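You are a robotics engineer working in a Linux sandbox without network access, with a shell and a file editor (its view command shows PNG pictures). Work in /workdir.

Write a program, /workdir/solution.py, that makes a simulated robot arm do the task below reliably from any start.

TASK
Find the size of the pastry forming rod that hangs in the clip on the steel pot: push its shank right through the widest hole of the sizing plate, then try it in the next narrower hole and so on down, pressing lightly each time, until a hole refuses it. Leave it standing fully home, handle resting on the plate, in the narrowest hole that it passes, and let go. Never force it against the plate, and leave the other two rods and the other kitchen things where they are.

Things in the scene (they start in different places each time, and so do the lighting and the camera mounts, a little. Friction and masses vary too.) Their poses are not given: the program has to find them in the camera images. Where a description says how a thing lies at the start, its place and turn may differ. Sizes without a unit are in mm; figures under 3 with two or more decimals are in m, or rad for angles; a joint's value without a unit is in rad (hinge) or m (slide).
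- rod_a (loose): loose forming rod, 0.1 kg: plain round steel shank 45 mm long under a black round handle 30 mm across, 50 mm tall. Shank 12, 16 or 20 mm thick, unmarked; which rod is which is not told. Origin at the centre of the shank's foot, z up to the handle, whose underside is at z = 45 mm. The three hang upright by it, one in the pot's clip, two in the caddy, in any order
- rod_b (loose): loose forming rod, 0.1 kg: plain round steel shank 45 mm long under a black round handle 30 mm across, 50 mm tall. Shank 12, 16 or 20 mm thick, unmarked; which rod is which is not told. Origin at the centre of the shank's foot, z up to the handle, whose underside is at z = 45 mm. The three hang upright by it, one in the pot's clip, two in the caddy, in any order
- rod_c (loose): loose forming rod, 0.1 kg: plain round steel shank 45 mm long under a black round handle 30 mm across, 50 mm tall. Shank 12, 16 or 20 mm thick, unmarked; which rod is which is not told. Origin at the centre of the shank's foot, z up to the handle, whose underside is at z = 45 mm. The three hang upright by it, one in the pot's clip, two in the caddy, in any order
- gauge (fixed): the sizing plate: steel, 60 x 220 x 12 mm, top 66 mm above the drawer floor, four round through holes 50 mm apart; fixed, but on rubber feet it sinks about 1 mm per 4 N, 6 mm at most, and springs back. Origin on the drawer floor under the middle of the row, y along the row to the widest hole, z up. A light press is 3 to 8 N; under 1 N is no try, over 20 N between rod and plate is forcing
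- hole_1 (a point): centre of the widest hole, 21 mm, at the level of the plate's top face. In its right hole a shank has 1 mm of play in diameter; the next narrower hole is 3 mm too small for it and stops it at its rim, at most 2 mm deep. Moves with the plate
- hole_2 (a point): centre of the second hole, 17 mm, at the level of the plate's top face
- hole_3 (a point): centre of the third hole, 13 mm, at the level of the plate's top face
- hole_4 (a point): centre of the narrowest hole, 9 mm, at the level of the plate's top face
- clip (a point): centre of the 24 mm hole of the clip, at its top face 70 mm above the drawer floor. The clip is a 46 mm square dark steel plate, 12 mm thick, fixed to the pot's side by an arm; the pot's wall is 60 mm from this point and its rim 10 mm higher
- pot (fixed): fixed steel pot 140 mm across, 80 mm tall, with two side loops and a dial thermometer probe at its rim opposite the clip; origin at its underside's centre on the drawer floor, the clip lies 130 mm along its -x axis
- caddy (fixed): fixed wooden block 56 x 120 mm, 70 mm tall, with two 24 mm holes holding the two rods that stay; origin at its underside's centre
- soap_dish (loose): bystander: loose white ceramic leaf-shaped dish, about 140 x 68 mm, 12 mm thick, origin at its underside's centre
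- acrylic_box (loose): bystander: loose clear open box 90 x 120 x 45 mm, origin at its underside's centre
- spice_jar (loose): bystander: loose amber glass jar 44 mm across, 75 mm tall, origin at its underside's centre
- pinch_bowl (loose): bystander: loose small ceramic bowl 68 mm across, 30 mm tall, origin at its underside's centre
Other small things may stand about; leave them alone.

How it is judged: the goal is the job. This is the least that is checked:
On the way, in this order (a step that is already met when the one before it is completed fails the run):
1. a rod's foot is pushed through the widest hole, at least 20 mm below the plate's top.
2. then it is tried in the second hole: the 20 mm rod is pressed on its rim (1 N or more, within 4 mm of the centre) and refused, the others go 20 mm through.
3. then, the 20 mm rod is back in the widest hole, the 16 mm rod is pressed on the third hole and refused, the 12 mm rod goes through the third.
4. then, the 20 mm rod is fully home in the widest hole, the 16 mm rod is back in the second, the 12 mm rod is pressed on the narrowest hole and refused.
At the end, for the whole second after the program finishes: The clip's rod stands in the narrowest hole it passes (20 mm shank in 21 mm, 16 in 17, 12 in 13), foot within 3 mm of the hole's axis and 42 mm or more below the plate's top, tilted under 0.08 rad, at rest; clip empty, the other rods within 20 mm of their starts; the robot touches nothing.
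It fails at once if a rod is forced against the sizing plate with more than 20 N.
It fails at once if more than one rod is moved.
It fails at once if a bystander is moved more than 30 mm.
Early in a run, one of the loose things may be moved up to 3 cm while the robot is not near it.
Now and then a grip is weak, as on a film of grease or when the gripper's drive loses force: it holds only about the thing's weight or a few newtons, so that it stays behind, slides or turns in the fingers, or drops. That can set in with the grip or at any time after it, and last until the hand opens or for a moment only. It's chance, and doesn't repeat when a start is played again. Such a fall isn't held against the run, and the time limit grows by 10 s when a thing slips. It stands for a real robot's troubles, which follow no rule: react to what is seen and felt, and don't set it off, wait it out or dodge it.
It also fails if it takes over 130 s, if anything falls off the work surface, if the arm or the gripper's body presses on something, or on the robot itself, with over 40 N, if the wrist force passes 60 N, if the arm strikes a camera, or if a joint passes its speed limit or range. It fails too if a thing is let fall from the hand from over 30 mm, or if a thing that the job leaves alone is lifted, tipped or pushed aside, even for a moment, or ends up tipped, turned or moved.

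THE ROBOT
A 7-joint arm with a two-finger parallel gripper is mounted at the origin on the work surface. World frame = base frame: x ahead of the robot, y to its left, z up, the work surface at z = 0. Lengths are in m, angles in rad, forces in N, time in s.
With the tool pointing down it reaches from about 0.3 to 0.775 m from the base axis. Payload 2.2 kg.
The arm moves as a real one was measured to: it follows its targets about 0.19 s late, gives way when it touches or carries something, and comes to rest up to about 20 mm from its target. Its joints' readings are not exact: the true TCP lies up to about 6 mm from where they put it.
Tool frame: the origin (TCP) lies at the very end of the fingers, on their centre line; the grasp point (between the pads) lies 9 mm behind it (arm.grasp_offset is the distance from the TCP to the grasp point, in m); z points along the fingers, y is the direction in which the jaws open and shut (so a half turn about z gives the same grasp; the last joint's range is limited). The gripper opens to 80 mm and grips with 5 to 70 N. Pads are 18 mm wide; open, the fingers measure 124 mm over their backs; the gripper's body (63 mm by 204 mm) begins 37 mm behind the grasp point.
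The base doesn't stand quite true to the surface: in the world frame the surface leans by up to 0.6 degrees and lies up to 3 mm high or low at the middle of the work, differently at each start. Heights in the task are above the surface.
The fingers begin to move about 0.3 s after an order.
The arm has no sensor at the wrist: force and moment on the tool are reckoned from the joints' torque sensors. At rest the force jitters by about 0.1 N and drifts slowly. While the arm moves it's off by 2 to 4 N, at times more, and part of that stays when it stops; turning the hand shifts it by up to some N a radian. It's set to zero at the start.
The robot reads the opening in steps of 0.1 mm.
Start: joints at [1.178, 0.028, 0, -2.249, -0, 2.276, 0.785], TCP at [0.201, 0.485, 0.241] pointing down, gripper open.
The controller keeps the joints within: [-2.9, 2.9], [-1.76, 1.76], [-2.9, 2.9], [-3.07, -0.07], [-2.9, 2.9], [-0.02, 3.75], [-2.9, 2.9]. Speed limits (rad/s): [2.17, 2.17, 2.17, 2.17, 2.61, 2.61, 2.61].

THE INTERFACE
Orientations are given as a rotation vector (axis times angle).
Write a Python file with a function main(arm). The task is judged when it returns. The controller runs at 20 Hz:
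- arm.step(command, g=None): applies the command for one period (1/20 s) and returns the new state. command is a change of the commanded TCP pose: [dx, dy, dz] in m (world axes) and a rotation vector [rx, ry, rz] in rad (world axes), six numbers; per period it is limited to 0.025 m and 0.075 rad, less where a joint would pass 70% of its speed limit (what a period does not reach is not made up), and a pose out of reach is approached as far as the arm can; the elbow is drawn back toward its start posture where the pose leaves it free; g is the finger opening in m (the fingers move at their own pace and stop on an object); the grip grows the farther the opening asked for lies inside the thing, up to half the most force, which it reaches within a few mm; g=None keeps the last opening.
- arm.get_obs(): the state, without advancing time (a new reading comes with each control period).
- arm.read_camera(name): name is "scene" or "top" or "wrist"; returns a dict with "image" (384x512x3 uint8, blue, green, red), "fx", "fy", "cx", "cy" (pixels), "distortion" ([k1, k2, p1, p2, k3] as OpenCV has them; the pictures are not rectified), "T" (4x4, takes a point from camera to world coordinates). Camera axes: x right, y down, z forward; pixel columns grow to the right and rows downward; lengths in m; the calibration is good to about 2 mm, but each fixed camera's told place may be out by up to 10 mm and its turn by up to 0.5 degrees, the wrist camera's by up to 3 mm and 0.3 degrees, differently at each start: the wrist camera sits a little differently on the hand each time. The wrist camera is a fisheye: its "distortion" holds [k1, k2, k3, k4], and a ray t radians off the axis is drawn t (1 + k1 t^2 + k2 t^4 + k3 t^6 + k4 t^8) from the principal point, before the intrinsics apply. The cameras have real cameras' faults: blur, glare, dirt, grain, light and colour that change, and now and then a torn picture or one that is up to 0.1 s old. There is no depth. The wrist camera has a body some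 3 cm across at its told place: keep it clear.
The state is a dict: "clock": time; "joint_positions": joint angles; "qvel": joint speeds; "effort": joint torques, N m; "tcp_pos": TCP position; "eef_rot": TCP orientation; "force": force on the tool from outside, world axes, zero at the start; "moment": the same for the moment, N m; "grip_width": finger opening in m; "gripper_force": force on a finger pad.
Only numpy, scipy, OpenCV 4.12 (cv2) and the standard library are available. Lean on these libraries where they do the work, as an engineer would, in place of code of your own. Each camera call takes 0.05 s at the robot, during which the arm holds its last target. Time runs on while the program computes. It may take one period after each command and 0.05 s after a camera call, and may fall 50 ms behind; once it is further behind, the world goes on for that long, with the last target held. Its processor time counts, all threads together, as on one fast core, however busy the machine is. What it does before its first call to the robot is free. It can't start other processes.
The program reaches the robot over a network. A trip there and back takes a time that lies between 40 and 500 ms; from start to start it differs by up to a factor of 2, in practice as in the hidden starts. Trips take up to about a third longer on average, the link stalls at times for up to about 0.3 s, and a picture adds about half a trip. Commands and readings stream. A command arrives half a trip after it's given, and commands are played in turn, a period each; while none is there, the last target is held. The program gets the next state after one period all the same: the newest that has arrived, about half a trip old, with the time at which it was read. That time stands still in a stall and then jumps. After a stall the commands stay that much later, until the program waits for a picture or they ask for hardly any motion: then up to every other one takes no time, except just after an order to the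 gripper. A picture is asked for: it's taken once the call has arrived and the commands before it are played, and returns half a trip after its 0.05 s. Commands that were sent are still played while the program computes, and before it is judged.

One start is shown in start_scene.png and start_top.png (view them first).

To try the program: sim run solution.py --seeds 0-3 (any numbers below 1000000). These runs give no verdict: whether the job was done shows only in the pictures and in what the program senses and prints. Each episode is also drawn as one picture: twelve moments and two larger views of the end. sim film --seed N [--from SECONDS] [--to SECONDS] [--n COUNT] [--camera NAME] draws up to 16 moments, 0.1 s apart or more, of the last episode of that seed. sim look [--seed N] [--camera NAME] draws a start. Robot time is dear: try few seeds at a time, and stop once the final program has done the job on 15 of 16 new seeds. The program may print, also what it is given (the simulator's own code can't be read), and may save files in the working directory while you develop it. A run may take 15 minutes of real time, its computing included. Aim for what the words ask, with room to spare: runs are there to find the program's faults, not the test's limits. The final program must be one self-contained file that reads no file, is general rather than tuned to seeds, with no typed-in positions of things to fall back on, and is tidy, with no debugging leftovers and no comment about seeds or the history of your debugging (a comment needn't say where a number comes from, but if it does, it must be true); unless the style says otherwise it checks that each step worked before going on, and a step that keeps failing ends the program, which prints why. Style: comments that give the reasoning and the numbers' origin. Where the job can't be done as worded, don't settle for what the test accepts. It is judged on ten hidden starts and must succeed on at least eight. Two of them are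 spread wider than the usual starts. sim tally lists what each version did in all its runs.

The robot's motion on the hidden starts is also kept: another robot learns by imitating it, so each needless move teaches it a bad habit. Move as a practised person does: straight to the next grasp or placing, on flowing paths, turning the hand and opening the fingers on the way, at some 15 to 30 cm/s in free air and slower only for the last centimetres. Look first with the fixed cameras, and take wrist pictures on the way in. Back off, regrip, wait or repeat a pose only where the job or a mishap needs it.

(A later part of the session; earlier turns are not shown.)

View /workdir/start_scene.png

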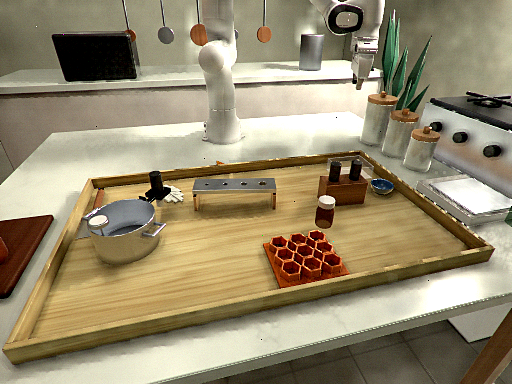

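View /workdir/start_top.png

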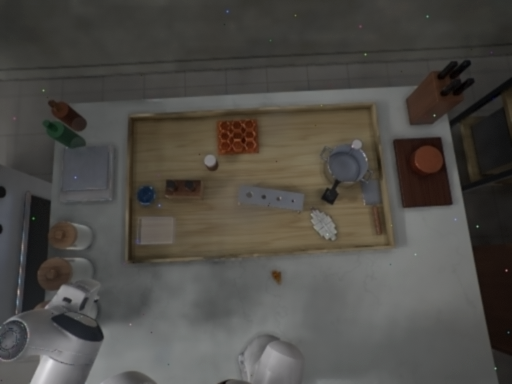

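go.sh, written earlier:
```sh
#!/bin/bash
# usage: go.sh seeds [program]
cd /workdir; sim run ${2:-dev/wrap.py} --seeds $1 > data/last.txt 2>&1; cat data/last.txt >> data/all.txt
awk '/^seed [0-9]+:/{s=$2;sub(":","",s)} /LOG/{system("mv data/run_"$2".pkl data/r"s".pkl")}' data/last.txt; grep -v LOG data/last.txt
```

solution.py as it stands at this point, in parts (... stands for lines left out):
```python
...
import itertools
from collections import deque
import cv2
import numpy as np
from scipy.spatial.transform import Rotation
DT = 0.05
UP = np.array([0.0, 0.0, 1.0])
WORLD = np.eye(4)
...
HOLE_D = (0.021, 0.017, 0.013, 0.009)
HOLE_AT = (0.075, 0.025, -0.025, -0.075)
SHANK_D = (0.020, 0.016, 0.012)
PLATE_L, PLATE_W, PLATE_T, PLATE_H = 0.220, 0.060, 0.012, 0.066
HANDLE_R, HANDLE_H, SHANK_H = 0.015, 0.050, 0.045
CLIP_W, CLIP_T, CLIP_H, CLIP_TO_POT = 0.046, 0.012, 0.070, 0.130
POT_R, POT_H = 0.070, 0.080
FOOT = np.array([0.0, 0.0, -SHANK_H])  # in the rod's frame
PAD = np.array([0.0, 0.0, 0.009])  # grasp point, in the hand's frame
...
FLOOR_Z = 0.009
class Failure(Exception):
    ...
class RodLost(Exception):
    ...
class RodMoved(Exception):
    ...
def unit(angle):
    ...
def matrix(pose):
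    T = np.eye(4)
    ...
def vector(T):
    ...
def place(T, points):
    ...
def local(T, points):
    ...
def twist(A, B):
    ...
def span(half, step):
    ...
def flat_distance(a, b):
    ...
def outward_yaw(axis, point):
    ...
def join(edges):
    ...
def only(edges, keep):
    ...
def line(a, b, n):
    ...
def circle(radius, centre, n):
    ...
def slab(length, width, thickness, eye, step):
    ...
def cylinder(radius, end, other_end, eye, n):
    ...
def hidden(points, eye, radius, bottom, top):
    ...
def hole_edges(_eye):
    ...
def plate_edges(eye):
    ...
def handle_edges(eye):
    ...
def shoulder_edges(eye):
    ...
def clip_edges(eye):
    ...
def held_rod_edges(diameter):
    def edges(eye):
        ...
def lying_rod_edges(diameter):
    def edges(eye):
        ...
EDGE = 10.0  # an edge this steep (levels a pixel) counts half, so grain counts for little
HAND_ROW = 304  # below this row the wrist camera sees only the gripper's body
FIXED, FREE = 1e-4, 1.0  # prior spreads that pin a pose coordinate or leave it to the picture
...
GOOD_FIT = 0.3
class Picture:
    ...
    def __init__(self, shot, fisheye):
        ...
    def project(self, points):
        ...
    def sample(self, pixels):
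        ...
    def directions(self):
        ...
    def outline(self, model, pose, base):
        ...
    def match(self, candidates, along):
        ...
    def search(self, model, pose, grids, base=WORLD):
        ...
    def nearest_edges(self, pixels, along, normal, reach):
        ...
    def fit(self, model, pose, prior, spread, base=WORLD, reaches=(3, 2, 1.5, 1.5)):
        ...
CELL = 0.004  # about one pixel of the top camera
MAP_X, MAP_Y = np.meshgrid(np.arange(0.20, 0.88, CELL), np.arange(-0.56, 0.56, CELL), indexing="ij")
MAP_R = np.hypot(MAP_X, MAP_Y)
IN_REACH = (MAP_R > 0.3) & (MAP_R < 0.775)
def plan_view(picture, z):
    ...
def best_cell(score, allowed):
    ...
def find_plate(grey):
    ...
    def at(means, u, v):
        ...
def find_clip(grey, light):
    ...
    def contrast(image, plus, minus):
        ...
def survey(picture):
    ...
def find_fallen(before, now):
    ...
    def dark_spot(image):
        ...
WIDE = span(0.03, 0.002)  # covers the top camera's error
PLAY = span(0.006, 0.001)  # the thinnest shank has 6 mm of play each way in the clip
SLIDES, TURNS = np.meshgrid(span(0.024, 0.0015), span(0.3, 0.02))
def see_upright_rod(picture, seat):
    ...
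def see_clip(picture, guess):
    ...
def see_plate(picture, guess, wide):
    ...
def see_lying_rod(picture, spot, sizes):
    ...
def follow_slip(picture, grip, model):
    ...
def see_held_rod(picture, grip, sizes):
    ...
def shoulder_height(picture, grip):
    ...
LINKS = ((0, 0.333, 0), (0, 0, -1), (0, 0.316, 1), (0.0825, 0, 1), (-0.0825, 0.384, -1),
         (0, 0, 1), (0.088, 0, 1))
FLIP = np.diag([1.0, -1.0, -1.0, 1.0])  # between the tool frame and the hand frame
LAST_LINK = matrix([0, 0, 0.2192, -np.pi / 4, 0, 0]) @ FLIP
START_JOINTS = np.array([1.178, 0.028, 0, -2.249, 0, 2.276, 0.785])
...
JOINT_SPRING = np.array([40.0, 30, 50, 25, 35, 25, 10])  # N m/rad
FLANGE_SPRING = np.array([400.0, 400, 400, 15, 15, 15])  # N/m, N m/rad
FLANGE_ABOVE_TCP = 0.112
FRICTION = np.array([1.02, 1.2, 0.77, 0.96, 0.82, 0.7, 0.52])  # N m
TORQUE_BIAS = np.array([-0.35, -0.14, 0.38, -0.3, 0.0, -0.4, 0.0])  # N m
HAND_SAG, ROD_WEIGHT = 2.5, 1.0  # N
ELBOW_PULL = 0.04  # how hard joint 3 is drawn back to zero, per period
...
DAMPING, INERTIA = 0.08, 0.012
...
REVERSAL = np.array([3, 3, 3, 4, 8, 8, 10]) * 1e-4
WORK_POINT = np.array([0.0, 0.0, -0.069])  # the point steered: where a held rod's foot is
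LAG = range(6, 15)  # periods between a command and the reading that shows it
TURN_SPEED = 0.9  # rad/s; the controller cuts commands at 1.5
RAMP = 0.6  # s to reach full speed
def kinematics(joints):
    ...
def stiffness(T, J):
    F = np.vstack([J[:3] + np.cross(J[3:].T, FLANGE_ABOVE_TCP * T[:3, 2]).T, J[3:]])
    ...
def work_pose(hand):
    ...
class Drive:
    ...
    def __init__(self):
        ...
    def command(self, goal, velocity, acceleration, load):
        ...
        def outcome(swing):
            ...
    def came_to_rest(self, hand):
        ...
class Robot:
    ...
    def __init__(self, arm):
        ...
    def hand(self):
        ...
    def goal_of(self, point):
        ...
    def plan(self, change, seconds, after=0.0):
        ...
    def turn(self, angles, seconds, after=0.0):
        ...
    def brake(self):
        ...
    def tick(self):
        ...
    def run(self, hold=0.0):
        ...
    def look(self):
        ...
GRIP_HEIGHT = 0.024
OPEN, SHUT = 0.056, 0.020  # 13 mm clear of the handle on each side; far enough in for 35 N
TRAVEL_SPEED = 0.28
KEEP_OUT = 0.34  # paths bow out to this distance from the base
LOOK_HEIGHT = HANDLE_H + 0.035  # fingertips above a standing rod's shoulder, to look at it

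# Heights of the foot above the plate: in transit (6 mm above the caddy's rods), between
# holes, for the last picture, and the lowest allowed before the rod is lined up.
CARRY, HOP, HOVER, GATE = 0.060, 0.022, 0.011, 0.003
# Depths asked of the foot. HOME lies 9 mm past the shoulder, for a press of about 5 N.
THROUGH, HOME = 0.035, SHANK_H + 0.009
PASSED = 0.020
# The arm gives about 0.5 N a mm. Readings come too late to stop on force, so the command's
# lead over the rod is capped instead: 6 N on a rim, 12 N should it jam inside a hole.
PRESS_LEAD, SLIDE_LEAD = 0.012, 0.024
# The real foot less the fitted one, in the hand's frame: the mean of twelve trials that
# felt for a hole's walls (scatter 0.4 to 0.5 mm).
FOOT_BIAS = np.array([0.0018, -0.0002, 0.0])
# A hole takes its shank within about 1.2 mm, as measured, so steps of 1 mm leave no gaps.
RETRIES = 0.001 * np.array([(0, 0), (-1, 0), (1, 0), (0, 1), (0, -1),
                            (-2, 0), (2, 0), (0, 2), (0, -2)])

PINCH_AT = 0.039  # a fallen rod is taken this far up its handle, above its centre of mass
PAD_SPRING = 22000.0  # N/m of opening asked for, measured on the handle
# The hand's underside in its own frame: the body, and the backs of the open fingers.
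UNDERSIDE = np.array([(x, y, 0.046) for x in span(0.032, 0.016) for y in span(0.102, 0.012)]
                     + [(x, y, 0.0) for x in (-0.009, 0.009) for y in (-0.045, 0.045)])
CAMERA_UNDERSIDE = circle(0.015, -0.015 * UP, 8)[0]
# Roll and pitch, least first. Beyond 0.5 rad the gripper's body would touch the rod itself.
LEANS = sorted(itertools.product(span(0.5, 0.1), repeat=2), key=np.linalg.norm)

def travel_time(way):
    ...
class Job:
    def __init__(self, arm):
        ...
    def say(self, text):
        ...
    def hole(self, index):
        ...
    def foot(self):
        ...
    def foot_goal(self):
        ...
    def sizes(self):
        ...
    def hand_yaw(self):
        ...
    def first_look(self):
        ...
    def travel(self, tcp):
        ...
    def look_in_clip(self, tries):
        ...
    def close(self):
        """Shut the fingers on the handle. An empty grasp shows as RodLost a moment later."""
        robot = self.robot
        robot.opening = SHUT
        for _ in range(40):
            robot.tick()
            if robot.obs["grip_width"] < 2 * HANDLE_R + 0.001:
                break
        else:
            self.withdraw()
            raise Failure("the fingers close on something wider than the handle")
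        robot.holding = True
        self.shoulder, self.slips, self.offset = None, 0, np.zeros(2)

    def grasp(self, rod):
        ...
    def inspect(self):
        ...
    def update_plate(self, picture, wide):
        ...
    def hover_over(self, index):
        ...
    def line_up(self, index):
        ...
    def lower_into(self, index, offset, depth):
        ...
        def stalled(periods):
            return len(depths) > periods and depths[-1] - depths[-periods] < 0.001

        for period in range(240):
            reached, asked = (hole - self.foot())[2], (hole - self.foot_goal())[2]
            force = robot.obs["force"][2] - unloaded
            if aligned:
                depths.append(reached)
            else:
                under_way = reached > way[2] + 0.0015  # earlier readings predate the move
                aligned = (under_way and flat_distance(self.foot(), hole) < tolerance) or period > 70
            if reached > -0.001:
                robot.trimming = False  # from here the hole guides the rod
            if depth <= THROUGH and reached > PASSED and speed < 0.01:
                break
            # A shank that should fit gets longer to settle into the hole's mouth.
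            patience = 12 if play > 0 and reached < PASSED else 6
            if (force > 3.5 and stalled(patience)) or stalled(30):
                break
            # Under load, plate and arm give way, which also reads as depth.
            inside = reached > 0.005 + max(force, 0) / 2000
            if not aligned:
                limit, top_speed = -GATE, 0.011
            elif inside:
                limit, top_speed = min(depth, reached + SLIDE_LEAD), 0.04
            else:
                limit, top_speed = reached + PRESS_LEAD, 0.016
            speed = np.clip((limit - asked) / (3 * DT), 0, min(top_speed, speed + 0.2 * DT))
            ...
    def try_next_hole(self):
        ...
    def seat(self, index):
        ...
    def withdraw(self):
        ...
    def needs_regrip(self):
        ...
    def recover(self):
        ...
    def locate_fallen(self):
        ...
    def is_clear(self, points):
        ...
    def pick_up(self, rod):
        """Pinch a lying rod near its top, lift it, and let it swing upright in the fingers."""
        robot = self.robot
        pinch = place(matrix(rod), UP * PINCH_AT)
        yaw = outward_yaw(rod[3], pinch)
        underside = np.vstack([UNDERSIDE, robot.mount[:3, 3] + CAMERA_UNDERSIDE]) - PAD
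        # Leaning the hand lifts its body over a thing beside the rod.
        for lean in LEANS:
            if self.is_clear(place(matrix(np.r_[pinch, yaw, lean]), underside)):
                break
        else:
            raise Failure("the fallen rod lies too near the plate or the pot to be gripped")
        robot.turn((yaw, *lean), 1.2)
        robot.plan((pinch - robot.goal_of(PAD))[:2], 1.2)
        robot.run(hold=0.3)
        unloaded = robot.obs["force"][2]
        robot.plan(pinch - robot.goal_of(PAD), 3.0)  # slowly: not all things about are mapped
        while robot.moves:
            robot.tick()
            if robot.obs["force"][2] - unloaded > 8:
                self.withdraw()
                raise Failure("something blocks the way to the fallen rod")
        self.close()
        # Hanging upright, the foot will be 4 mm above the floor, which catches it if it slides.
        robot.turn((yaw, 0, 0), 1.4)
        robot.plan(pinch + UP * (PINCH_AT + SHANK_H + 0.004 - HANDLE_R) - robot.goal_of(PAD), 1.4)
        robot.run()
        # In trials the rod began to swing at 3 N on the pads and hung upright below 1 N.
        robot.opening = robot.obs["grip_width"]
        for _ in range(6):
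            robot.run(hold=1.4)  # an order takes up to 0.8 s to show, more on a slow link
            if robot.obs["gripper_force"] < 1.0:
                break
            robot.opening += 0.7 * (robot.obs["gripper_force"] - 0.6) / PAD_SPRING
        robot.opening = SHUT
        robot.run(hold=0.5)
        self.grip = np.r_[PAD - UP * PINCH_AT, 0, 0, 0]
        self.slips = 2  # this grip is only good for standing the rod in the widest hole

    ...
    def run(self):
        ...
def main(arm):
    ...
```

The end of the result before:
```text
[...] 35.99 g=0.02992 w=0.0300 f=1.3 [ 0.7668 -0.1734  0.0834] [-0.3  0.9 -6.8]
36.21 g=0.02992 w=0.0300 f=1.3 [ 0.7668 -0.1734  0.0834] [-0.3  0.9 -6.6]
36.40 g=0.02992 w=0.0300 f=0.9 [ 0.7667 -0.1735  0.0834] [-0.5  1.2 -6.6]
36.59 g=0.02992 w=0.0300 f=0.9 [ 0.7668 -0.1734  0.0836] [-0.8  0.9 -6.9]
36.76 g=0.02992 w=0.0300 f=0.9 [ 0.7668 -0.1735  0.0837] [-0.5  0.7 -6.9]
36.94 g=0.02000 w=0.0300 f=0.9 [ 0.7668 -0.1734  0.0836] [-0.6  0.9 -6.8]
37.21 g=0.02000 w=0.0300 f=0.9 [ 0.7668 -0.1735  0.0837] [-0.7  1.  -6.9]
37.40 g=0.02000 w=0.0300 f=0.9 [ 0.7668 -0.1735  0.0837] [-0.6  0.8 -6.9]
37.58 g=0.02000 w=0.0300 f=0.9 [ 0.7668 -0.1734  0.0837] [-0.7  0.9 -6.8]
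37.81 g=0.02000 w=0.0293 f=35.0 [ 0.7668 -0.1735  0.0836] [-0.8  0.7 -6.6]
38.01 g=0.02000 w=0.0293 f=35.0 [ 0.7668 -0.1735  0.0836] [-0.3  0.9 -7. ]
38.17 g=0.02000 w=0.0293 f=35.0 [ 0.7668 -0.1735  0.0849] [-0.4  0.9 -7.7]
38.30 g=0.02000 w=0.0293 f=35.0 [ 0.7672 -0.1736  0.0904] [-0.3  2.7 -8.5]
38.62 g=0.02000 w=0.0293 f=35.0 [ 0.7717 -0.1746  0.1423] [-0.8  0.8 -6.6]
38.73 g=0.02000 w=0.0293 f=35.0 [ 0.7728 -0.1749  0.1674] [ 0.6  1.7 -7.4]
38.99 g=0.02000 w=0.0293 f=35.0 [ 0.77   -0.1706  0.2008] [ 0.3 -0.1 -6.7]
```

```bash
cd /workdir && python3 - <<'E'
s=open('solution.py').read()
old=s[s.index("        # In trials the rod began to swing"):s.index("        robot.opening = SHUT\n        robot.run(hold=0.5)")]
s=s.replace(old,'''        robot.opening = LOOSE
        robot.run(hold=2.5)
''')
s=s.replace('''PAD_SPRING = 22000.0  # N/m of opening asked for, measured on the handle
''','''LOOSE = 0.02992  # in trials this left 1 N on the pads: the rod swings, but stays in them
''')
s=s.replace("the foot will be 4 mm above the floor, which catches it if it slides.","the foot will be 8 mm above the floor, which catches it if it slides.")
s=s.replace("SHANK_H + 0.004 - HANDLE_R","SHANK_H + 0.008 - HANDLE_R")
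open('solution.py','w').write(s)
E
dev/go.sh 19-20 dev/inj.py
```

```text
seed 19: ran (76.48 s, 0.85 s of it while the program computed)
  peaks (forces smoothed over 0.04 s; joint_speed as a share of its limit): {'wrist_N': 6.33, 'joint_speed': 0.5}
  printed:
    INJECT inspect 1 23 12
     10.6 s  the rod has left the fingers
            find_fallen [ 0.724 -0.152]
            see_lying_rod [ 0.7062 -0.194   0.023   1.0339  0.      1.5701]
            see_held_rod (array([-0.0014,  0.0012, -0.037 ,  0.    , -0.0001,  0.0148]), 0.016, np.float64(-0.0066778869963641935))
     36.8 s  the rod has slipped in the fingers: -7 mm, +0.01 rad
     43.0 s  21 mm hole: 46 mm deep at 4.8 N
            see_held_rod (array([-0.001 ,  0.0013, -0.0246, -0.0009,  0.0016, -0.0036]), 0.016, None)
     55.4 s  21 mm hole: 20 mm deep at -0.4 N
     60.9 s  17 mm hole: 21 mm deep at -0.9 N
     65.5 s  13 mm hole: 2 mm deep at 4.0 N
     72.2 s  17 mm hole: 47 mm deep at 4.6 N
     74.9 s  done: the 16 mm rod stands in the 17 mm hole
seed 20: ran (116.67 s, 1.08 s of it while the program computed)
  peaks (forces smoothed over 0.04 s; joint_speed as a share of its limit): {'wrist_N': 13.43, 'joint_speed': 0.42}
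  printed:
    INJECT inspect 1 23 12
     10.1 s  the rod has left the fingers
            find_fallen [ 0.624 -0.168]
            see_lying_rod [ 0.6257 -0.1959  0.0225  1.5074 -0.      1.5889]
            see_held_rod (array([-0.015 , -0.0007, -0.0363, -0.    ,  0.002 ,  0.3219]), 0.012, np.float64(-0.0036283250040022447))
     33.4 s  the rod has slipped in the fingers: -4 mm, +0.32 rad
     39.6 s  21 mm hole: 49 mm deep at 3.5 N
            see_held_rod (array([-0.0001,  0.0001, -0.0263, -0.01  ,  0.0115,  0.0046]), 0.012, None)
     50.7 s  21 mm hole: 22 mm deep at -0.2 N
            see_held_rod (array([-0.001 , -0.0003, -0.0266, -0.01  ,  0.0087,  0.0053]), 0.012, None)
     60.0 s  17 mm hole: 20 mm deep at 0.6 N
     66.2 s  13 mm hole: 10 mm deep at 13.7 N
            see_held_rod (array([-0.0023, -0.0001, -0.0204, -0.01  ,  0.0091,  0.0032]), 0.012, np.float64(0.007179173945090184))
     70.4 s  the rod has slipped in the fingers: +7 mm, +0.00 rad
     74.8 s  13 mm hole: 3 mm deep at 8.2 N
     78.5 s  13 mm hole: 2 mm deep at 6.7 N
     82.7 s  13 mm hole: 3 mm deep at 9.7 N
     86.6 s  13 mm hole: 3 mm deep at 8.7 N
     90.2 s  13 mm hole: 2 mm deep at 8.5 N
     94.3 s  13 mm hole: 3 mm deep at 9.8 N
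     98.3 s  13 mm hole: 3 mm deep at 10.9 N
    102.3 s  13 mm hole: 3 mm deep at 8.7 N
    106.3 s  13 mm hole: 3 mm deep at 9.3 N
    112.4 s  17 mm hole: 47 mm deep at 5.4 N
    115.1 s  done: the 16 mm rod stands in the 17 mm hole
seed 19 drawn, picture: /workdir/pics/film_77_19.png
seed 20 drawn, picture: /workdir/pics/film_77_20.png
2 run
```

```bash
cd /workdir && cat dev/tr.py; python3 - <<'E'
import pickle,numpy as np,sys
sys.path.insert(0,'.');import solution as S
log,pics=pickle.load(open('data/r20.pkl','rb'))
for a,b in((62.5,67.2),(80,83.6)):
  for o in log[::2]:
    if a<o['clock']<b:
        r=S.Robot.__new__(S.Robot);r.obs=o;w=S.place(r.hand,S.WORK_POINT)
        print('%.2f cmd %.1f is %.1f  fz %.1f  pad %.1f'%(o['clock'],o['x'][2]*1e3,w[2]*1e3,o['force'][2],o['gripper_force']),np.round(o['force'][:2],1))
  print()
print(pics[-3]['plate'],pics[-3]['grip'])
E
```

```text
import pickle,sys,numpy as np
sys.path.insert(0,'.')
import solution as S
from plot import plot
from scipy.spatial.transform import Rotation as Rot
log,pics=pickle.load(open(f'data/r{sys.argv[1]}.pkl','rb'));t0,t1=(float(a) for a in sys.argv[2:4])
for c in []:
    if c['name']=='wrist':
        o=c['obs'];R=Rot.from_rotvec(o['eef_rot']).as_matrix();print(round(o['clock'],1),(1e3*(R.T@(c['T'][:3,3]-o['tcp_pos']))-[72.1,-.9,-92.2]).round(2),(1e3*(Rot.from_matrix(R.T@c['T'][:3,:3]).as_rotvec()-[-.2666,-.2654,1.5539])).round(1))
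L=[l for l in log if t0<=l['clock']<=t1];A=lambda k:np.array([l[k] for l in L]);t=A('clock')
w=A('tcp_pos')+Rot.from_rotvec(A('eef_rot')).apply([0,0,.069]);x=A('x')[:,:3]
def lagd(v,d=.55):return np.array([np.interp(t-d,t+np.arange(len(t))*1e-7,v[:,k]) for k in range(3)]).T
e=(w-lagd(x))*1e3
plot([('xy err (meas-plan), trim',t,np.c_[e[:,:2].clip(-4,4),A('err')[:,:2]*1e3]),('meas xy - plan now',t,((w-x)[:,:2]*1e3).clip(-4,4)),('z plan, meas',t,np.c_[x[:,2],w[:,2]]*1e3),('F',t,A('force')),('qv1357',t,A('qvel')[:,::2].clip(-.04,.04)),('qv246',t,A('qvel')[:,1::2].clip(-.04,.04)),('grip',t,np.c_[A('grip_width')*1e3,A('gripper_force')])],H=250)
62.60 cmd 87.6 is 88.7  fz 0.1  pad 33.9 [3. 1.]
62.72 cmd 86.5 is 88.7  fz -0.1  pad 33.9 [3.1 0.9]
62.83 cmd 85.4 is 88.7  fz -0.0  pad 33.9 [3.2 1. ]
62.89 cmd 84.3 is 88.6  fz 0.4  pad 33.9 [3.1 0.9]
62.99 cmd 83.2 is 87.5  fz -0.1  pad 33.9 [3.1 0.2]
63.08 cmd 82.1 is 86.2  fz -0.2  pad 33.9 [ 3.8 -0.5]
63.18 cmd 80.5 is 85.1  fz -0.1  pad 33.9 [4.5 0.2]
63.27 cmd 78.9 is 84.3  fz 0.9  pad 33.9 [4.1 0.1]
63.39 cmd 77.3 is 83.0  fz 1.2  pad 33.9 [ 4.6 -0. ]
63.48 cmd 75.7 is 82.1  fz 1.3  pad 33.9 [ 3.8 -0.5]
63.54 cmd 74.1 is 81.4  fz 1.5  pad 33.9 [ 4.2 -0.9]
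63.71 cmd 72.5 is 79.0  fz 0.5  pad 33.9 [ 3.7 -0.9]
63.80 cmd 70.9 is 77.7  fz 2.3  pad 33.9 [ 3.1 -0.5]
63.91 cmd 69.3 is 77.7  fz 2.3  pad 33.9 [ 2.8 -1.1]
64.02 cmd 67.7 is 77.5  fz 2.8  pad 33.9 [ 2.6 -0.9]
64.10 cmd 66.4 is 77.2  fz 3.5  pad 33.9 [ 2.6 -1. ]
64.21 cmd 65.7 is 76.7  fz 4.5  pad 33.9 [ 2.7 -1.4]
64.31 cmd 65.1 is 76.2  fz 4.9  pad 33.9 [ 3.  -1.3]
64.41 cmd 64.4 is 75.2  fz 4.9  pad 33.9 [ 3.  -1.4]
64.52 cmd 63.5 is 73.9  fz 4.8  pad 33.9 [ 3.3 -1. ]
64.62 cmd 62.4 is 72.9  fz 4.6  pad 33.9 [ 3.3 -0.7]
64.63 cmd 61.5 is 72.8  fz 4.6  pad 33.9 [ 3.7 -0.7]
64.82 cmd 61.1 is 71.5  fz 5.1  pad 33.9 [ 3.6 -0.4]
64.92 cmd 60.1 is 70.7  fz 5.2  pad 33.9 [ 3.2 -0.3]
65.02 cmd 59.2 is 69.7  fz 5.5  pad 35.0 [ 3.8 -0.5]
65.07 cmd 56.7 is 69.4  fz 6.1  pad 35.0 [ 3.5 -0.5]
65.17 cmd 52.8 is 69.3  fz 6.1  pad 35.0 [ 3.5 -0.7]
65.33 cmd 48.9 is 69.3  fz 6.5  pad 35.0 [ 3.6 -1. ]
65.42 cmd 48.9 is 69.0  fz 7.2  pad 35.0 [ 3.1 -0.7]
65.53 cmd 48.9 is 68.9  fz 7.7  pad 35.0 [ 3.  -1.1]
65.62 cmd 48.9 is 67.9  fz 11.9  pad 35.0 [ 2.4 -1.3]
65.69 cmd 48.9 is 67.2  fz 13.5  pad 35.0 [ 1.6 -1.3]
65.74 cmd 48.9 is 66.9  fz 14.2  pad 35.0 [ 1.3 -0.9]
65.92 cmd 48.9 is 66.9  fz 13.6  pad 35.0 [ 0.5 -1.7]
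66.01 cmd 48.9 is 67.0  fz 13.6  pad 35.0 [ 0.7 -1.5]
66.11 cmd 48.9 is 67.0  fz 13.6  pad 35.0 [ 0.5 -1.5]
66.21 cmd 49.0 is 66.9  fz 13.6  pad 35.0 [ 0.5 -1.4]
66.33 cmd 50.6 is 67.0  fz 13.6  pad 35.0 [ 0.6 -1.4]
66.42 cmd 55.8 is 67.0  fz 13.6  pad 35.0 [ 0.7 -1.4]
66.49 cmd 64.6 is 67.0  fz 13.5  pad 35.0 [ 0.6 -1.5]
66.56 cmd 74.8 is 67.0  fz 13.5  pad 35.0 [ 0.6 -1.4]
66.70 cmd 83.6 is 66.9  fz 13.5  pad 35.0 [ 0.6 -1.4]
66.81 cmd 88.8 is 68.0  fz 8.9  pad 35.0 [ 2.3 -1.8]
66.88 cmd 90.4 is 69.6  fz 3.1  pad 35.0 [ 3.7 -1.9]
67.03 cmd 90.1 is 72.4  fz -2.0  pad 35.0 [ 3.9 -0. ]
67.09 cmd 88.8 is 74.8  fz -2.2  pad 35.0 [ 4.5 -1.3]

80.40 cmd 81.4 is 81.9  fz -0.7  pad 35.0 [ 4.  -0.6]
80.55 cmd 80.3 is 81.9  fz -0.6  pad 35.0 [ 4.  -0.6]
80.65 cmd 79.2 is 81.9  fz -0.7  pad 35.0 [ 4.  -0.6]
80.73 cmd 78.1 is 81.9  fz -0.7  pad 35.0 [ 4.  -0.5]
80.86 cmd 77.0 is 81.3  fz -0.3  pad 35.0 [ 3.6 -0.2]
80.95 cmd 75.9 is 80.1  fz -0.5  pad 35.0 [ 4.2 -0.7]
81.03 cmd 74.3 is 79.1  fz -0.4  pad 35.0 [ 3.7 -0.8]
81.12 cmd 72.7 is 78.4  fz 0.2  pad 35.0 [ 3.9 -1.1]
81.18 cmd 71.1 is 77.9  fz -0.0  pad 35.0 [ 3.5 -0.9]
81.28 cmd 69.5 is 77.1  fz 0.2  pad 35.0 [ 3.4 -0.7]
81.40 cmd 67.9 is 75.7  fz 0.6  pad 35.0 [ 4. -1.]
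81.56 cmd 66.3 is 73.2  fz 1.2  pad 35.0 [ 3.5 -1.3]
81.62 cmd 64.7 is 72.3  fz 1.1  pad 35.0 [ 3. -2.]
81.76 cmd 63.1 is 70.2  fz 3.7  pad 35.0 [ 3.1 -0.9]
81.86 cmd 61.5 is 70.1  fz 4.0  pad 35.0 [ 2.9 -0.3]
81.91 cmd 59.9 is 70.1  fz 3.8  pad 35.0 [ 2.9 -0.1]
82.01 cmd 58.8 is 69.8  fz 4.5  pad 35.0 [ 2.6 -0.2]
82.12 cmd 58.2 is 69.4  fz 5.6  pad 35.0 [ 2.6 -0.6]
82.20 cmd 57.7 is 69.2  fz 6.7  pad 35.0 [ 2.  -0.5]
82.33 cmd 57.4 is 68.9  fz 7.7  pad 35.0 [ 1.7 -0.5]
82.45 cmd 57.0 is 68.7  fz 7.9  pad 35.0 [ 2.  -0.9]
82.53 cmd 56.8 is 68.7  fz 7.9  pad 35.0 [ 2. -1.]
82.63 cmd 56.7 is 68.5  fz 8.6  pad 35.0 [ 1.8 -1.1]
82.73 cmd 56.6 is 68.5  fz 8.6  pad 35.0 [ 1.6 -1.2]
82.83 cmd 58.1 is 68.4  fz 9.0  pad 35.0 [ 1.3 -1.3]
82.90 cmd 62.9 is 68.3  fz 9.0  pad 35.0 [ 1.3 -1.2]
83.02 cmd 70.3 is 68.4  fz 9.2  pad 35.0 [ 1.6 -1.1]
83.15 cmd 77.7 is 68.3  fz 9.4  pad 35.0 [ 1.5 -1.4]
83.25 cmd 82.6 is 69.1  fz 5.0  pad 35.0 [ 2.6 -0.4]
83.36 cmd 84.1 is 71.3  fz -1.2  pad 35.0 [ 4.  -1.4]
83.43 cmd 84.1 is 73.3  fz -1.7  pad 35.0 [ 4.  -1.2]
83.56 cmd 83.2 is 78.1  fz -3.5  pad 35.0 [ 4.  -2.4]

[4.46751115e-01 5.43363345e-02 7.46140628e-02 1.59751641e+00
 9.50610222e-04 8.39581012e-03] [-0.00226305 -0.0001159  -0.02040806 -0.00999767  0.00906475  0.00316445]
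```

```bash
cd /workdir && python3 - <<'E'
import pickle,numpy as np,sys
sys.path.insert(0,'.');import solution as S
for seed in (13,14,15,16,17,18,19,20):
  log,pics=pickle.load(open(f'data/r{seed}.pkl','rb'))
  out=[]
  f=np.array([o['force'][2] for o in log]);z=np.array([o['x'][2] for o in log])
  w=[]
  for o in log:
      r=S.Robot.__new__(S.Robot);r.obs=o;w.append(S.place(r.hand,S.WORK_POINT)[2])
  w=np.array(w)
  i=40
  while i<len(log)-30:
    if z[i]<=z[i-30:i+30].min() and z[i]<0.08:
      j=i+np.argmax(f[i:i+20]); lead=w[j]-z[i]
      T,J=S.kinematics(log[j]['joint_positions']);k=1/(J[2]@np.linalg.solve(S.stiffness(T,J),J[2]))
      f0=np.median(f[i-45:i-25])
      if lead>0.004: out.append('r=%.2f lead %.1f F %.1f k %.2f model %.2f'%(np.hypot(*T[:2,3]),lead*1e3,f[j]-f0,(f[j]-f0)/lead/1e3,k/1e3))
      i+=40
    i+=1
  print(seed,*out[:4],sep='\n   ')
E
```

```text
13
   r=0.56 lead 39.2 F 2.4 k 0.06 model 0.55
   r=0.61 lead 8.8 F 5.3 k 0.61 model 0.51
   r=0.61 lead 22.2 F 13.4 k 0.61 model 0.52
   r=0.60 lead 19.9 F 10.3 k 0.52 model 0.52
14
   r=0.61 lead 42.8 F 1.7 k 0.04 model 0.52
   r=0.59 lead 10.9 F 7.5 k 0.69 model 0.52
   r=0.61 lead 11.1 F 6.3 k 0.57 model 0.52
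15
   r=0.59 lead 7.7 F -0.0 k -0.00 model 0.53
   r=0.56 lead 5.3 F 0.4 k 0.07 model 0.54
   r=0.55 lead 11.1 F 6.0 k 0.54 model 0.54
16
   r=0.60 lead 11.5 F 2.1 k 0.18 model 0.53
   r=0.56 lead 8.4 F 0.3 k 0.04 model 0.54
   r=0.55 lead 10.4 F 6.6 k 0.64 model 0.54
17
   r=0.60 lead 19.4 F 1.7 k 0.09 model 0.53
   r=0.47 lead 10.8 F 6.2 k 0.57 model 0.59
   r=0.47 lead 5.8 F 6.6 k 1.14 model 0.62
18
   r=0.54 lead 8.3 F 1.3 k 0.16 model 0.55
   r=0.51 lead 10.0 F 6.9 k 0.69 model 0.56
   r=0.53 lead 6.6 F 6.3 k 0.97 model 0.57
19
   r=0.54 lead 7.6 F 4.9 k 0.65 model 0.55
   r=0.54 lead 29.7 F 3.3 k 0.11 model 0.55
   r=0.50 lead 10.7 F 7.9 k 0.74 model 0.57
   r=0.52 lead 6.8 F 4.7 k 0.69 model 0.58
20
   r=0.65 lead 5.1 F -0.1 k -0.03 model 0.53
   r=0.47 lead 5.0 F 3.4 k 0.68 model 0.57
   r=0.45 lead 12.1 F 0.2 k 0.02 model 0.62
   r=0.45 lead 18.0 F 13.3 k 0.74 model 0.61
```

```bash
cd /workdir && python3 - <<'E'
s=open('solution.py').read()
old=s[s.index("# The arm gives about 0.5 N a mm."):s.index("# The real foot less")]
s=s.replace(old,'''# The arm pushed with 0.5 to 0.75 N a mm in trials. Readings come too late to stop on force, so
# the command's lead over the rod is capped: about 7 N on a rim, at most 15 N in a jam.
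PRESS_LEAD, SLIDE_LEAD = 0.011, 0.020
''')
old=s[s.index("            # Under load, plate and arm give way"):s.index("            speed = np.clip((limit")]
s=s.replace(old,'''            # Under load the plate sinks and the rod may slide in the fingers: both read as depth.
            inside = reached > 0.005 + max(force, 0) / 2000 and force < 4
            if not aligned:
                limit, top_speed = -GATE, 0.011
            elif inside:
                limit, top_speed = min(depth, reached + SLIDE_LEAD), 0.04
            else:
                limit, top_speed = min(depth, reached + PRESS_LEAD), 0.016
''')
s=s.replace('''        self.shoulder, self.slips, self.offset = None, 0, np.zeros(2)
''','''        self.shank = self.shoulder = None  # a new grip is measured afresh
        self.slips, self.offset = 0, np.zeros(2)
''')
open('solution.py','w').write(s)
E
dev/go.sh 24-27
```

```text
seed 24: ran (46.17 s, 0.4 s of it while the program computed)
  peaks (forces smoothed over 0.04 s; joint_speed as a share of its limit): {'wrist_N': 5.8, 'joint_speed': 0.37}
  printed:
            see_held_rod (array([-0.0016,  0.002 , -0.0242,  0.0027, -0.007 ,  0.0048]), 0.012, None)
     15.7 s  21 mm hole: 20 mm deep at -0.2 N
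     20.9 s  17 mm hole: 22 mm deep at 0.8 N
     25.9 s  13 mm hole: 5 mm deep at 6.6 N
     30.5 s  13 mm hole: 22 mm deep at 2.4 N
     35.1 s  9 mm hole: 3 mm deep at 3.9 N
     41.8 s  13 mm hole: 49 mm deep at 4.8 N
     44.6 s  done: the 12 mm rod stands in the 13 mm hole
seed 25: ran (38.22 s, 0.24 s of it while the program computed)
  peaks (forces smoothed over 0.04 s; joint_speed as a share of its limit): {'wrist_N': 5.39, 'joint_speed': 0.35}
  printed:
            see_held_rod (array([ 0.0024,  0.0007, -0.023 , -0.0011, -0.0101, -0.0008]), 0.012, None)
     14.8 s  21 mm hole: 25 mm deep at 0.6 N
     19.5 s  17 mm hole: 24 mm deep at 0.5 N
     24.3 s  13 mm hole: 24 mm deep at 1.9 N
     28.5 s  9 mm hole: 2 mm deep at 4.1 N
     34.1 s  13 mm hole: 48 mm deep at 6.2 N
     36.8 s  done: the 12 mm rod stands in the 13 mm hole
seed 26: ran (34.42 s, 0.33 s of it while the program computed)
  peaks (forces smoothed over 0.04 s; joint_speed as a share of its limit): {'wrist_N': 4.6, 'joint_speed': 0.34}
  printed:
            see_held_rod (array([ 0.0013, -0.0005, -0.0247, -0.0025, -0.0136,  0.0014]), 0.016, None)
     14.6 s  21 mm hole: 21 mm deep at 0.9 N
     19.7 s  17 mm hole: 24 mm deep at 1.0 N
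     24.0 s  13 mm hole: 2 mm deep at 3.7 N
     30.2 s  17 mm hole: 48 mm deep at 3.6 N
     33.0 s  done: the 16 mm rod stands in the 17 mm hole
seed 27: ran (37.84 s, 0.32 s of it while the program computed)
  peaks (forces smoothed over 0.04 s; joint_speed as a share of its limit): {'wrist_N': 5.63, 'joint_speed': 0.34}
  printed:
            see_held_rod (array([ 0.0013, -0.0021, -0.0237, -0.0048, -0.0034, -0.0008]), 0.02, None)
     16.2 s  21 mm hole: 4 mm deep at 6.6 N
     21.1 s  21 mm hole: 21 mm deep at 1.1 N
     26.0 s  17 mm hole: 2 mm deep at 3.7 N
     33.4 s  21 mm hole: 49 mm deep at 5.0 N
     36.3 s  done: the 20 mm rod stands in the 21 mm hole
seed 24 drawn, picture: /workdir/pics/film_81_24.png
seed 25 drawn, picture: /workdir/pics/film_81_25.png
seed 26 drawn, picture: /workdir/pics/film_81_26.png
seed 27 drawn, picture: /workdir/pics/film_81_27.png
4 run
```

```bash
cd /workdir && cat > dev/land.py <<'E'
import pickle,numpy as np,sys
sys.path.insert(0,'.');import solution as S
np.set_printoptions(suppress=True,precision=1,floatmode='fixed',sign='+')
for seed in sys.argv[1:]:
  log,pics=pickle.load(open(f'data/r{seed}.pkl','rb'))
  for p,q in zip(pics,pics[1:]):
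    if q['grip'] is None or q['shank'] is None: continue
    F=[];H=[]
    for o in log[p['i']:q['i']]:
      r=S.Robot.__new__(S.Robot);r.obs=o;H.append(r.hand);F.append(S.place(r.hand,S.place(S.matrix(q['grip']),S.FOOT)+S.FOOT_BIAS))
    if len(F)<20: continue
    F=np.array(F);holes=S.place(S.matrix(q['plate']),np.c_[S.HOLE_AT,np.zeros((4,2))])
    k=S.flat_distance(holes,F[0]).argmin();d=F-holes[k]
    if np.hypot(*d[0,:2])>0.01 or d[:,2].min()>0.002: continue
    a=np.argmax(d[:,2]<0.001);b=d[:,2].argmin();R=H[a][:3,:3];f=np.array([o['force'] for o in log[p['i']:q['i']]])
    tight=abs(S.HOLE_D[k]-q['shank']-.001)<1e-4
    print(seed,'hole',k,'T' if tight else ' ','land',d[a]@R*1e3,'deep',d[b]@R*1e3,'dF',(f[b]-f[a-5])@R,'platez %.1f'%(holes[k][2]*1e3),'grip',q['grip'][:3]*1e3,q['grip'][4:]*1e3)
E
python3 dev/land.py 24 25 26 27 17 18
```

```text
24 hole 0   land [-0.4 -0.1 +0.8] deep [ -1.1  -0.3 -34.7] dF [+0.1 -1.1 +0.1] platez 72.9 grip [ -1.6  +2.0 -24.2] [-7.0 +4.8]
24 hole 1   land [-0.2 -0.1 +0.6] deep [ -0.9  +0.2 -34.7] dF [-0.3 -0.5 -1.6] platez 72.3 grip [ -1.6  +2.0 -24.2] [-7.0 +4.8]
24 hole 2 T land [-0.2 +0.0 +0.8] deep [+2.6 -0.0 -5.1] dF [-2.7 -0.8 +7.9] platez 72.3 grip [ -1.6  +2.0 -24.2] [-7.0 +4.8]
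24 hole 2 T land [-1.2 -0.2 +0.7] deep [ -1.9  +0.4 -34.6] dF [-1.1 -0.6 -0.9] platez 71.9 grip [ -1.6  +2.0 -24.2] [-7.0 +4.8]
24 hole 3   land [-1.3 +0.2 +0.4] deep [+1.5 -0.0 -3.5] dF [-1.6 +0.5 +6.3] platez 70.4 grip [ -1.6  +2.0 -24.2] [-7.0 +4.8]
24 hole 2 T land [-0.7 -0.3 +0.6] deep [ -1.2  +0.2 -49.0] dF [-1.7 -0.5 +3.3] platez 71.8 grip [ -1.6  +2.0 -24.2] [-7.0 +4.8]
25 hole 0   land [-0.1 -0.3 +0.8] deep [ -0.9  -0.6 -34.4] dF [-0.1 +1.4 +0.3] platez 75.3 grip [ +2.4  +0.7 -23.0] [-10.1  -0.8]
25 hole 1   land [-0.2 -0.0 +0.5] deep [ -0.7  -0.4 -34.4] dF [-0.5 +0.4 -1.7] platez 74.8 grip [ +2.4  +0.7 -23.0] [-10.1  -0.8]
25 hole 2 T land [-0.1 -0.1 +0.3] deep [ -0.8  +0.3 -34.3] dF [+0.6 +0.0 -1.2] platez 74.0 grip [ +2.4  +0.7 -23.0] [-10.1  -0.8]
25 hole 3   land [-0.1 -0.1 +0.8] deep [+2.3 +0.4 -2.1] dF [-2.1 +0.1 +5.1] platez 73.5 grip [ +2.4  +0.7 -23.0] [-10.1  -0.8]
25 hole 2 T land [-0.1 +0.1 +0.9] deep [ -1.8  -0.8 -48.0] dF [+1.7 +0.2 +2.0] platez 74.3 grip [ +2.4  +0.7 -23.0] [-10.1  -0.8]
26 hole 0   land [-0.8 -1.8 +0.6] deep [ -1.0  -0.7 -34.3] dF [+0.3 -0.9 -1.2] platez 74.0 grip [ +1.3  -0.5 -24.7] [-13.6  +1.4]
26 hole 1 T land [-0.4 -0.7 +0.9] deep [ -0.5  +1.2 -34.6] dF [+1.2 -0.6 +0.3] platez 73.1 grip [ +1.3  -0.5 -24.7] [-13.6  +1.4]
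26 hole 2   land [-0.2 -0.1 +0.3] deep [+1.7 -0.0 -2.7] dF [-0.6 -0.2 +6.3] platez 72.3 grip [ +1.3  -0.5 -24.7] [-13.6  +1.4]
26 hole 1 T land [+0.1 +0.2 +0.9] deep [ +0.2  +0.2 -48.2] dF [-2.3 -1.0 +3.4] platez 73.0 grip [ +1.3  -0.5 -24.7] [-13.6  +1.4]
27 hole 0 T land [-0.2 -0.1 +0.4] deep [ -1.6  -0.4 -15.3] dF [+0.8 -1.1 +1.0] platez 75.6 grip [ +1.3  -2.1 -23.7] [-3.4 -0.8]
27 hole 0 T land [-1.3 +0.0 +0.4] deep [ -1.8  -0.3 -34.7] dF [+0.4 -0.2 -0.6] platez 76.0 grip [ +1.3  -2.1 -23.7] [-3.4 -0.8]
27 hole 1   land [-1.3 -0.2 +0.2] deep [+2.5 +0.5 -2.7] dF [-3.2 -2.0 +4.7] platez 74.1 grip [ +1.3  -2.1 -23.7] [-3.4 -0.8]
27 hole 0 T land [-1.1 +0.2 +0.5] deep [ -0.3  +0.0 -49.2] dF [-3.6 -0.9 +4.2] platez 76.3 grip [ +1.3  -2.1 -23.7] [-3.4 -0.8]
17 hole 0 T land [-0.3 +0.0 +0.7] deep [ -0.8  -0.2 -29.9] dF [+0.4 +0.1 +0.9] platez 77.1 grip [ +2.7  -0.2 -23.4] [-7.0 -0.2]
17 hole 1   land [-0.2 -0.2 +1.0] deep [+3.6 -0.3 -3.2] dF [+0.3 +0.1 +6.7] platez 76.3 grip [ +2.7  -0.2 -23.4] [-7.0 -0.2]
17 hole 0 T land [-0.2 -0.0 +0.6] deep [ -0.1  -0.2 -51.1] dF [-1.4 -0.1 +0.3] platez 77.0 grip [ +2.7  -0.2 -23.4] [-7.0 -0.2]
18 hole 0   land [-0.1 +0.1 +0.4] deep [ -0.7  -0.2 -29.7] dF [+0.8 +0.3 +0.1] platez 78.5 grip [ +1.2  -1.2 -23.6] [-10.0  -1.3]
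18 hole 1 T land [-0.1 -0.2 +0.8] deep [ -0.5  -0.5 -29.5] dF [+0.3 +0.5 +0.1] platez 78.1 grip [ +1.2  -1.2 -23.6] [-10.0  -1.3]
18 hole 2   land [-0.1 -0.2 +0.8] deep [+1.4 +0.2 -2.5] dF [-2.5 -1.0 +7.3] platez 77.6 grip [ +1.2  -1.2 -23.6] [-10.0  -1.3]
18 hole 1 T land [-0.0 -0.0 +0.7] deep [ +0.0  -0.5 -50.8] dF [+2.0 -0.5 +0.4] platez 78.0 grip [ +1.2  -1.2 -23.6] [-10.0  -1.3]
```

```bash
cd /workdir && grep -E "^seed [0-9]+:|hole" data/all.txt | cut -c1-70 | head -150 | tail -110; python3 dev/land.py 13 14 15 16 22 23 | grep " T "
```

```text
seed 12: ran (26.62 s, 0.19 s of it while the program computed)
     16.0 s  hole 1: depth 21.1 force 0.2
seed 13: ran (50.33 s, 0.55 s of it while the program computed)
     14.9 s  hole 1: depth 21.4 force 0.7
     20.3 s  hole 2: depth 21.2 force 0.3
     25.0 s  hole 3: depth 3.0 force 4.2
     31.3 s  hole 2: depth 8.6 force 8.3
     36.5 s  hole 2: depth 5.8 force 4.4
     46.2 s  hole 2: depth 45.1 force 3.6
     48.8 s  in hole 2? [-0.3 -0.7 -1.2] 0.56
     48.8 s  done: the rod stands in the 17 mm hole
seed 14: ran (38.71 s, 0.3 s of it while the program computed)
     16.9 s  hole 1: depth 4.7 force 4.2
     22.7 s  hole 1: depth 21.4 force 0.4
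     27.7 s  hole 2: depth 3.5 force 4.2
     34.3 s  hole 1: depth 49.0 force 4.4
     37.2 s  in hole 1? [-0.3 -0.6 -1.1] 0.58
     37.2 s  done: the rod stands in the 21 mm hole
seed 15: ran (33.74 s, 0.28 s of it while the program computed)
     14.7 s  hole 1: depth 20.4 force -0.3
     19.6 s  hole 2: depth 21.1 force -0.1
     23.8 s  hole 3: depth 2.5 force 4.2
     29.8 s  hole 2: depth 46.9 force 4.3
     32.3 s  in hole 2? [-1.2 -0.5 -1.5] 0.77
     32.3 s  done: the rod stands in the 17 mm hole
seed 16: ran (30.36 s, 0.29 s of it while the program computed)
     16.2 s  hole 1: depth 21.5 force 0.2
     20.5 s  hole 2: depth 3.3 force 4.1
     26.3 s  hole 1: depth 49.4 force 4.2
     28.9 s  in hole 1? [-0.7 -0.7 -1. ] 0.76
     28.9 s  done: the rod stands in the 21 mm hole
seed 17: ran (30.37 s, 0.42 s of it while the program computed)
     21.6 s  hole 1: depth 47.0 force 1.4
     24.5 s  in hole 1? [-0.3 -7.  -0.2] 0.15
     25.5 s  in hole 1? [-0.5 -7.  -0.2] 0.17
     26.3 s  in hole 1? [-2.2 -4.9 -0. ] 0.13
     28.8 s  in hole 1? [ 6.9  3.1 -0.2] 0.21
     28.8 s  in hole 2? [ 6.8 -7.6 -0.1] 0.20
     28.8 s  in hole 3? [ 3.1  6.1 -0.3] 0.13
seed 18: ran (58.45 s, 0.42 s of it while the program computed)
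     14.8 s  hole 1: depth 21.6 force 0.1
     19.6 s  hole 2: depth 20.6 force 0.4
     30.5 s  hole 2: depth 46.9 force 2.6
     33.1 s  in hole 2? [-0.6  0.  -1. ] 0.57
     39.5 s  hole 3: depth 1.9 force 4.5
     43.5 s  hole 2: depth 1.7 force 4.3
     47.4 s  hole 2: depth 1.7 force 4.1
     54.4 s  hole 2: depth 46.2 force 2.4
     57.0 s  in hole 2? [-0.8 -0.3 -0.9] 0.59
     57.0 s  done: the rod stands in the 17 mm hole
seed 17: ran (31.77 s, 0.29 s of it while the program computed)
     16.2 s  hole 1: depth 21.9 force 0.4
     20.9 s  hole 2: depth 2.4 force 3.8
     27.5 s  hole 1: depth 48.2 force 6.0
     30.2 s  done: the rod stands in the 21 mm hole
seed 18: ran (33.25 s, 0.53 s of it while the program computed)
     15.1 s  hole 1: depth 21.5 force 1.3
     19.7 s  hole 2: depth 20.4 force -0.5
     23.8 s  hole 3: depth 1.7 force 3.8
     29.2 s  hole 2: depth 47.2 force 4.6
     31.8 s  done: the rod stands in the 17 mm hole
seed 19: ran (37.86 s, 0.34 s of it while the program computed)
     17.2 s  hole 1: depth 21.1 force 0.4
     22.4 s  hole 2: depth 20.3 force 0.3
     26.9 s  hole 3: depth 1.1 force 3.6
     33.5 s  hole 2: depth 46.8 force 4.5
     36.3 s  done: the rod stands in the 17 mm hole
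seed 20: ran (35.47 s, 0.31 s of it while the program computed)
     16.2 s  hole 1: depth 20.5 force -0.7
     21.0 s  hole 2: depth 20.9 force 0.2
     25.3 s  hole 3: depth 2.1 force 3.5
     31.4 s  hole 2: depth 48.7 force 6.5
     34.0 s  done: the rod stands in the 17 mm hole
seed 21: ran (44.04 s, 0.41 s of it while the program computed)
     16.8 s  hole 1: depth 20.6 force 1.2
     22.4 s  hole 2: depth 20.8 force -0.4
     28.1 s  hole 3: depth 21.0 force 0.4
     32.9 s  hole 4: depth 1.2 force 4.0
     39.5 s  hole 3: depth 48.2 force 5.1
     42.4 s  done: the rod stands in the 13 mm hole
seed 22: ran (41.1 s, 0.22 s of it while the program computed)
     15.9 s  hole 1: depth 23.3 force 1.4
     21.0 s  hole 2: depth 20.8 force 0.5
     26.1 s  hole 3: depth 20.7 force 0.8
     30.6 s  hole 4: depth 0.7 force 3.5
     36.8 s  hole 3: depth 47.5 force 5.4
     39.6 s  done: the rod stands in the 13 mm hole
seed 22: ran (71.58 s, 0.67 s of it while the program computed)
     26.6 s  hole 1: depth 22.0 force 0.1
     39.7 s  hole 2: depth 21.8 force -1.7
     56.6 s  hole 3: depth 20.6 force 0.6
     61.0 s  hole 4: depth -0.7 force 3.7
     67.2 s  hole 3: depth 46.0 force 6.9
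     70.0 s  done: the rod stands in the 13 mm hole
seed 23: ran (27.77 s, 0.19 s of it while the program computed)
     21.5 s  hole 1: depth 5.5 force 7.5
seed 20: ran (42.12 s, 0.42 s of it while the program computed)
seed 21: ran (46.13 s, 0.45 s of it while the program computed)
seed 20: ran (42.83 s, 0.49 s of it while the program computed)
seed 19: ran (22.81 s, 0.45 s of it while the program computed)
seed 20: ran (19.85 s, 0.5 s of it while the program computed)
seed 21: ran (22.1 s, 0.58 s of it while the program computed)
seed 20: ran (91.01 s, 1.03 s of it while the program computed)
     59.9 s  21 mm hole: 49 mm deep at 6.6 N
     71.1 s  21 mm hole: 22 mm deep at 0.1 N
     76.0 s  17 mm hole: 20 mm deep at 0.5 N
     80.5 s  13 mm hole: 2 mm deep at 5.9 N
     86.8 s  17 mm hole: 48 mm deep at 3.7 N
     89.5 s  done: the 16 mm rod stands in the 17 mm hole
seed 21: stopped at 140.01 s: out of time (140.01 s, 2.04 s of it whil
13 hole 1 T land [-0.2 -0.3 +0.7] deep [ -0.4  -0.5 -30.1] dF [+0.3 -0.8 -0.6] platez 75.5 grip [ +0.9  -2.1 -22.8] [-4.0 -0.3]
13 hole 1 T land [-0.1 -0.5 +1.0] deep [+4.5 +0.4 -9.6] dF [ -2.0  -1.5 +14.0] platez 75.5 grip [ +4.9  -2.3 -21.0] [ -11.8 -103.8]
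13 hole 1 T land [-0.4 +0.2 +0.8] deep [+2.2 +0.2 -7.4] dF [ -3.9  -0.4 +10.1] platez 75.3 grip [ +9.1  -2.8 -18.5] [  -8.3 -205.9]
13 hole 1 T land [-1.0 -1.7 +0.5] deep [ -4.6  +1.0 -48.1] dF [+0.5 -0.9 +0.9] platez 75.4 grip [ -1.0  -1.9 -14.0] [ -6.3 +83.4]
14 hole 0 T land [+0.8 +0.1 +0.3] deep [+0.8 +0.6 -5.6] dF [-0.2 +0.4 +7.5] platez 76.3 grip [ +2.5  -1.9 -22.8] [-11.9  +1.7]
14 hole 0 T land [+0.2 +0.0 +0.9] deep [ -0.6  +0.1 -30.5] dF [+0.0 -0.8 +0.3] platez 76.4 grip [ +2.5  -1.9 -22.8] [-11.9  +1.7]
14 hole 0 T land [+0.1 +0.2 +0.5] deep [ +0.2  -0.2 -49.5] dF [-0.5 -0.6 +0.8] platez 76.3 grip [ +2.5  -1.9 -22.8] [-11.9  +1.7]
15 hole 1 T land [+0.1 -0.2 +1.0] deep [ -0.6  -0.5 -30.1] dF [-0.2 +0.2 -1.9] platez 73.2 grip [ -0.9  +2.1 -23.6] [-5.5 +0.3]
15 hole 1 T land [+0.2 +0.1 +1.0] deep [ +0.4  -0.8 -49.2] dF [-0.2 +0.1 -0.9] platez 73.3 grip [ -0.9  +2.1 -23.6] [-5.5 +0.3]
16 hole 0 T land [+0.9 +0.2 +1.0] deep [ -0.7  -0.3 -30.4] dF [+1.2 +0.1 -0.2] platez 79.4 grip [ +2.0  -0.7 -22.7] [-9.8 +0.4]
16 hole 0 T land [-0.2 +0.4 +0.5] deep [ +0.3  -0.7 -49.6] dF [-0.3 +0.7 +0.5] platez 79.5 grip [ +2.0  -0.7 -22.7] [-9.8 +0.4]
23 hole 0 T land [-0.0 +0.3 +0.5] deep [+4.1 +1.7 -7.3] dF [ -1.8  -0.9 +13.2] platez 80.8 grip [ +1.0  -0.6 -24.3] [+3.3 +0.8]
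```

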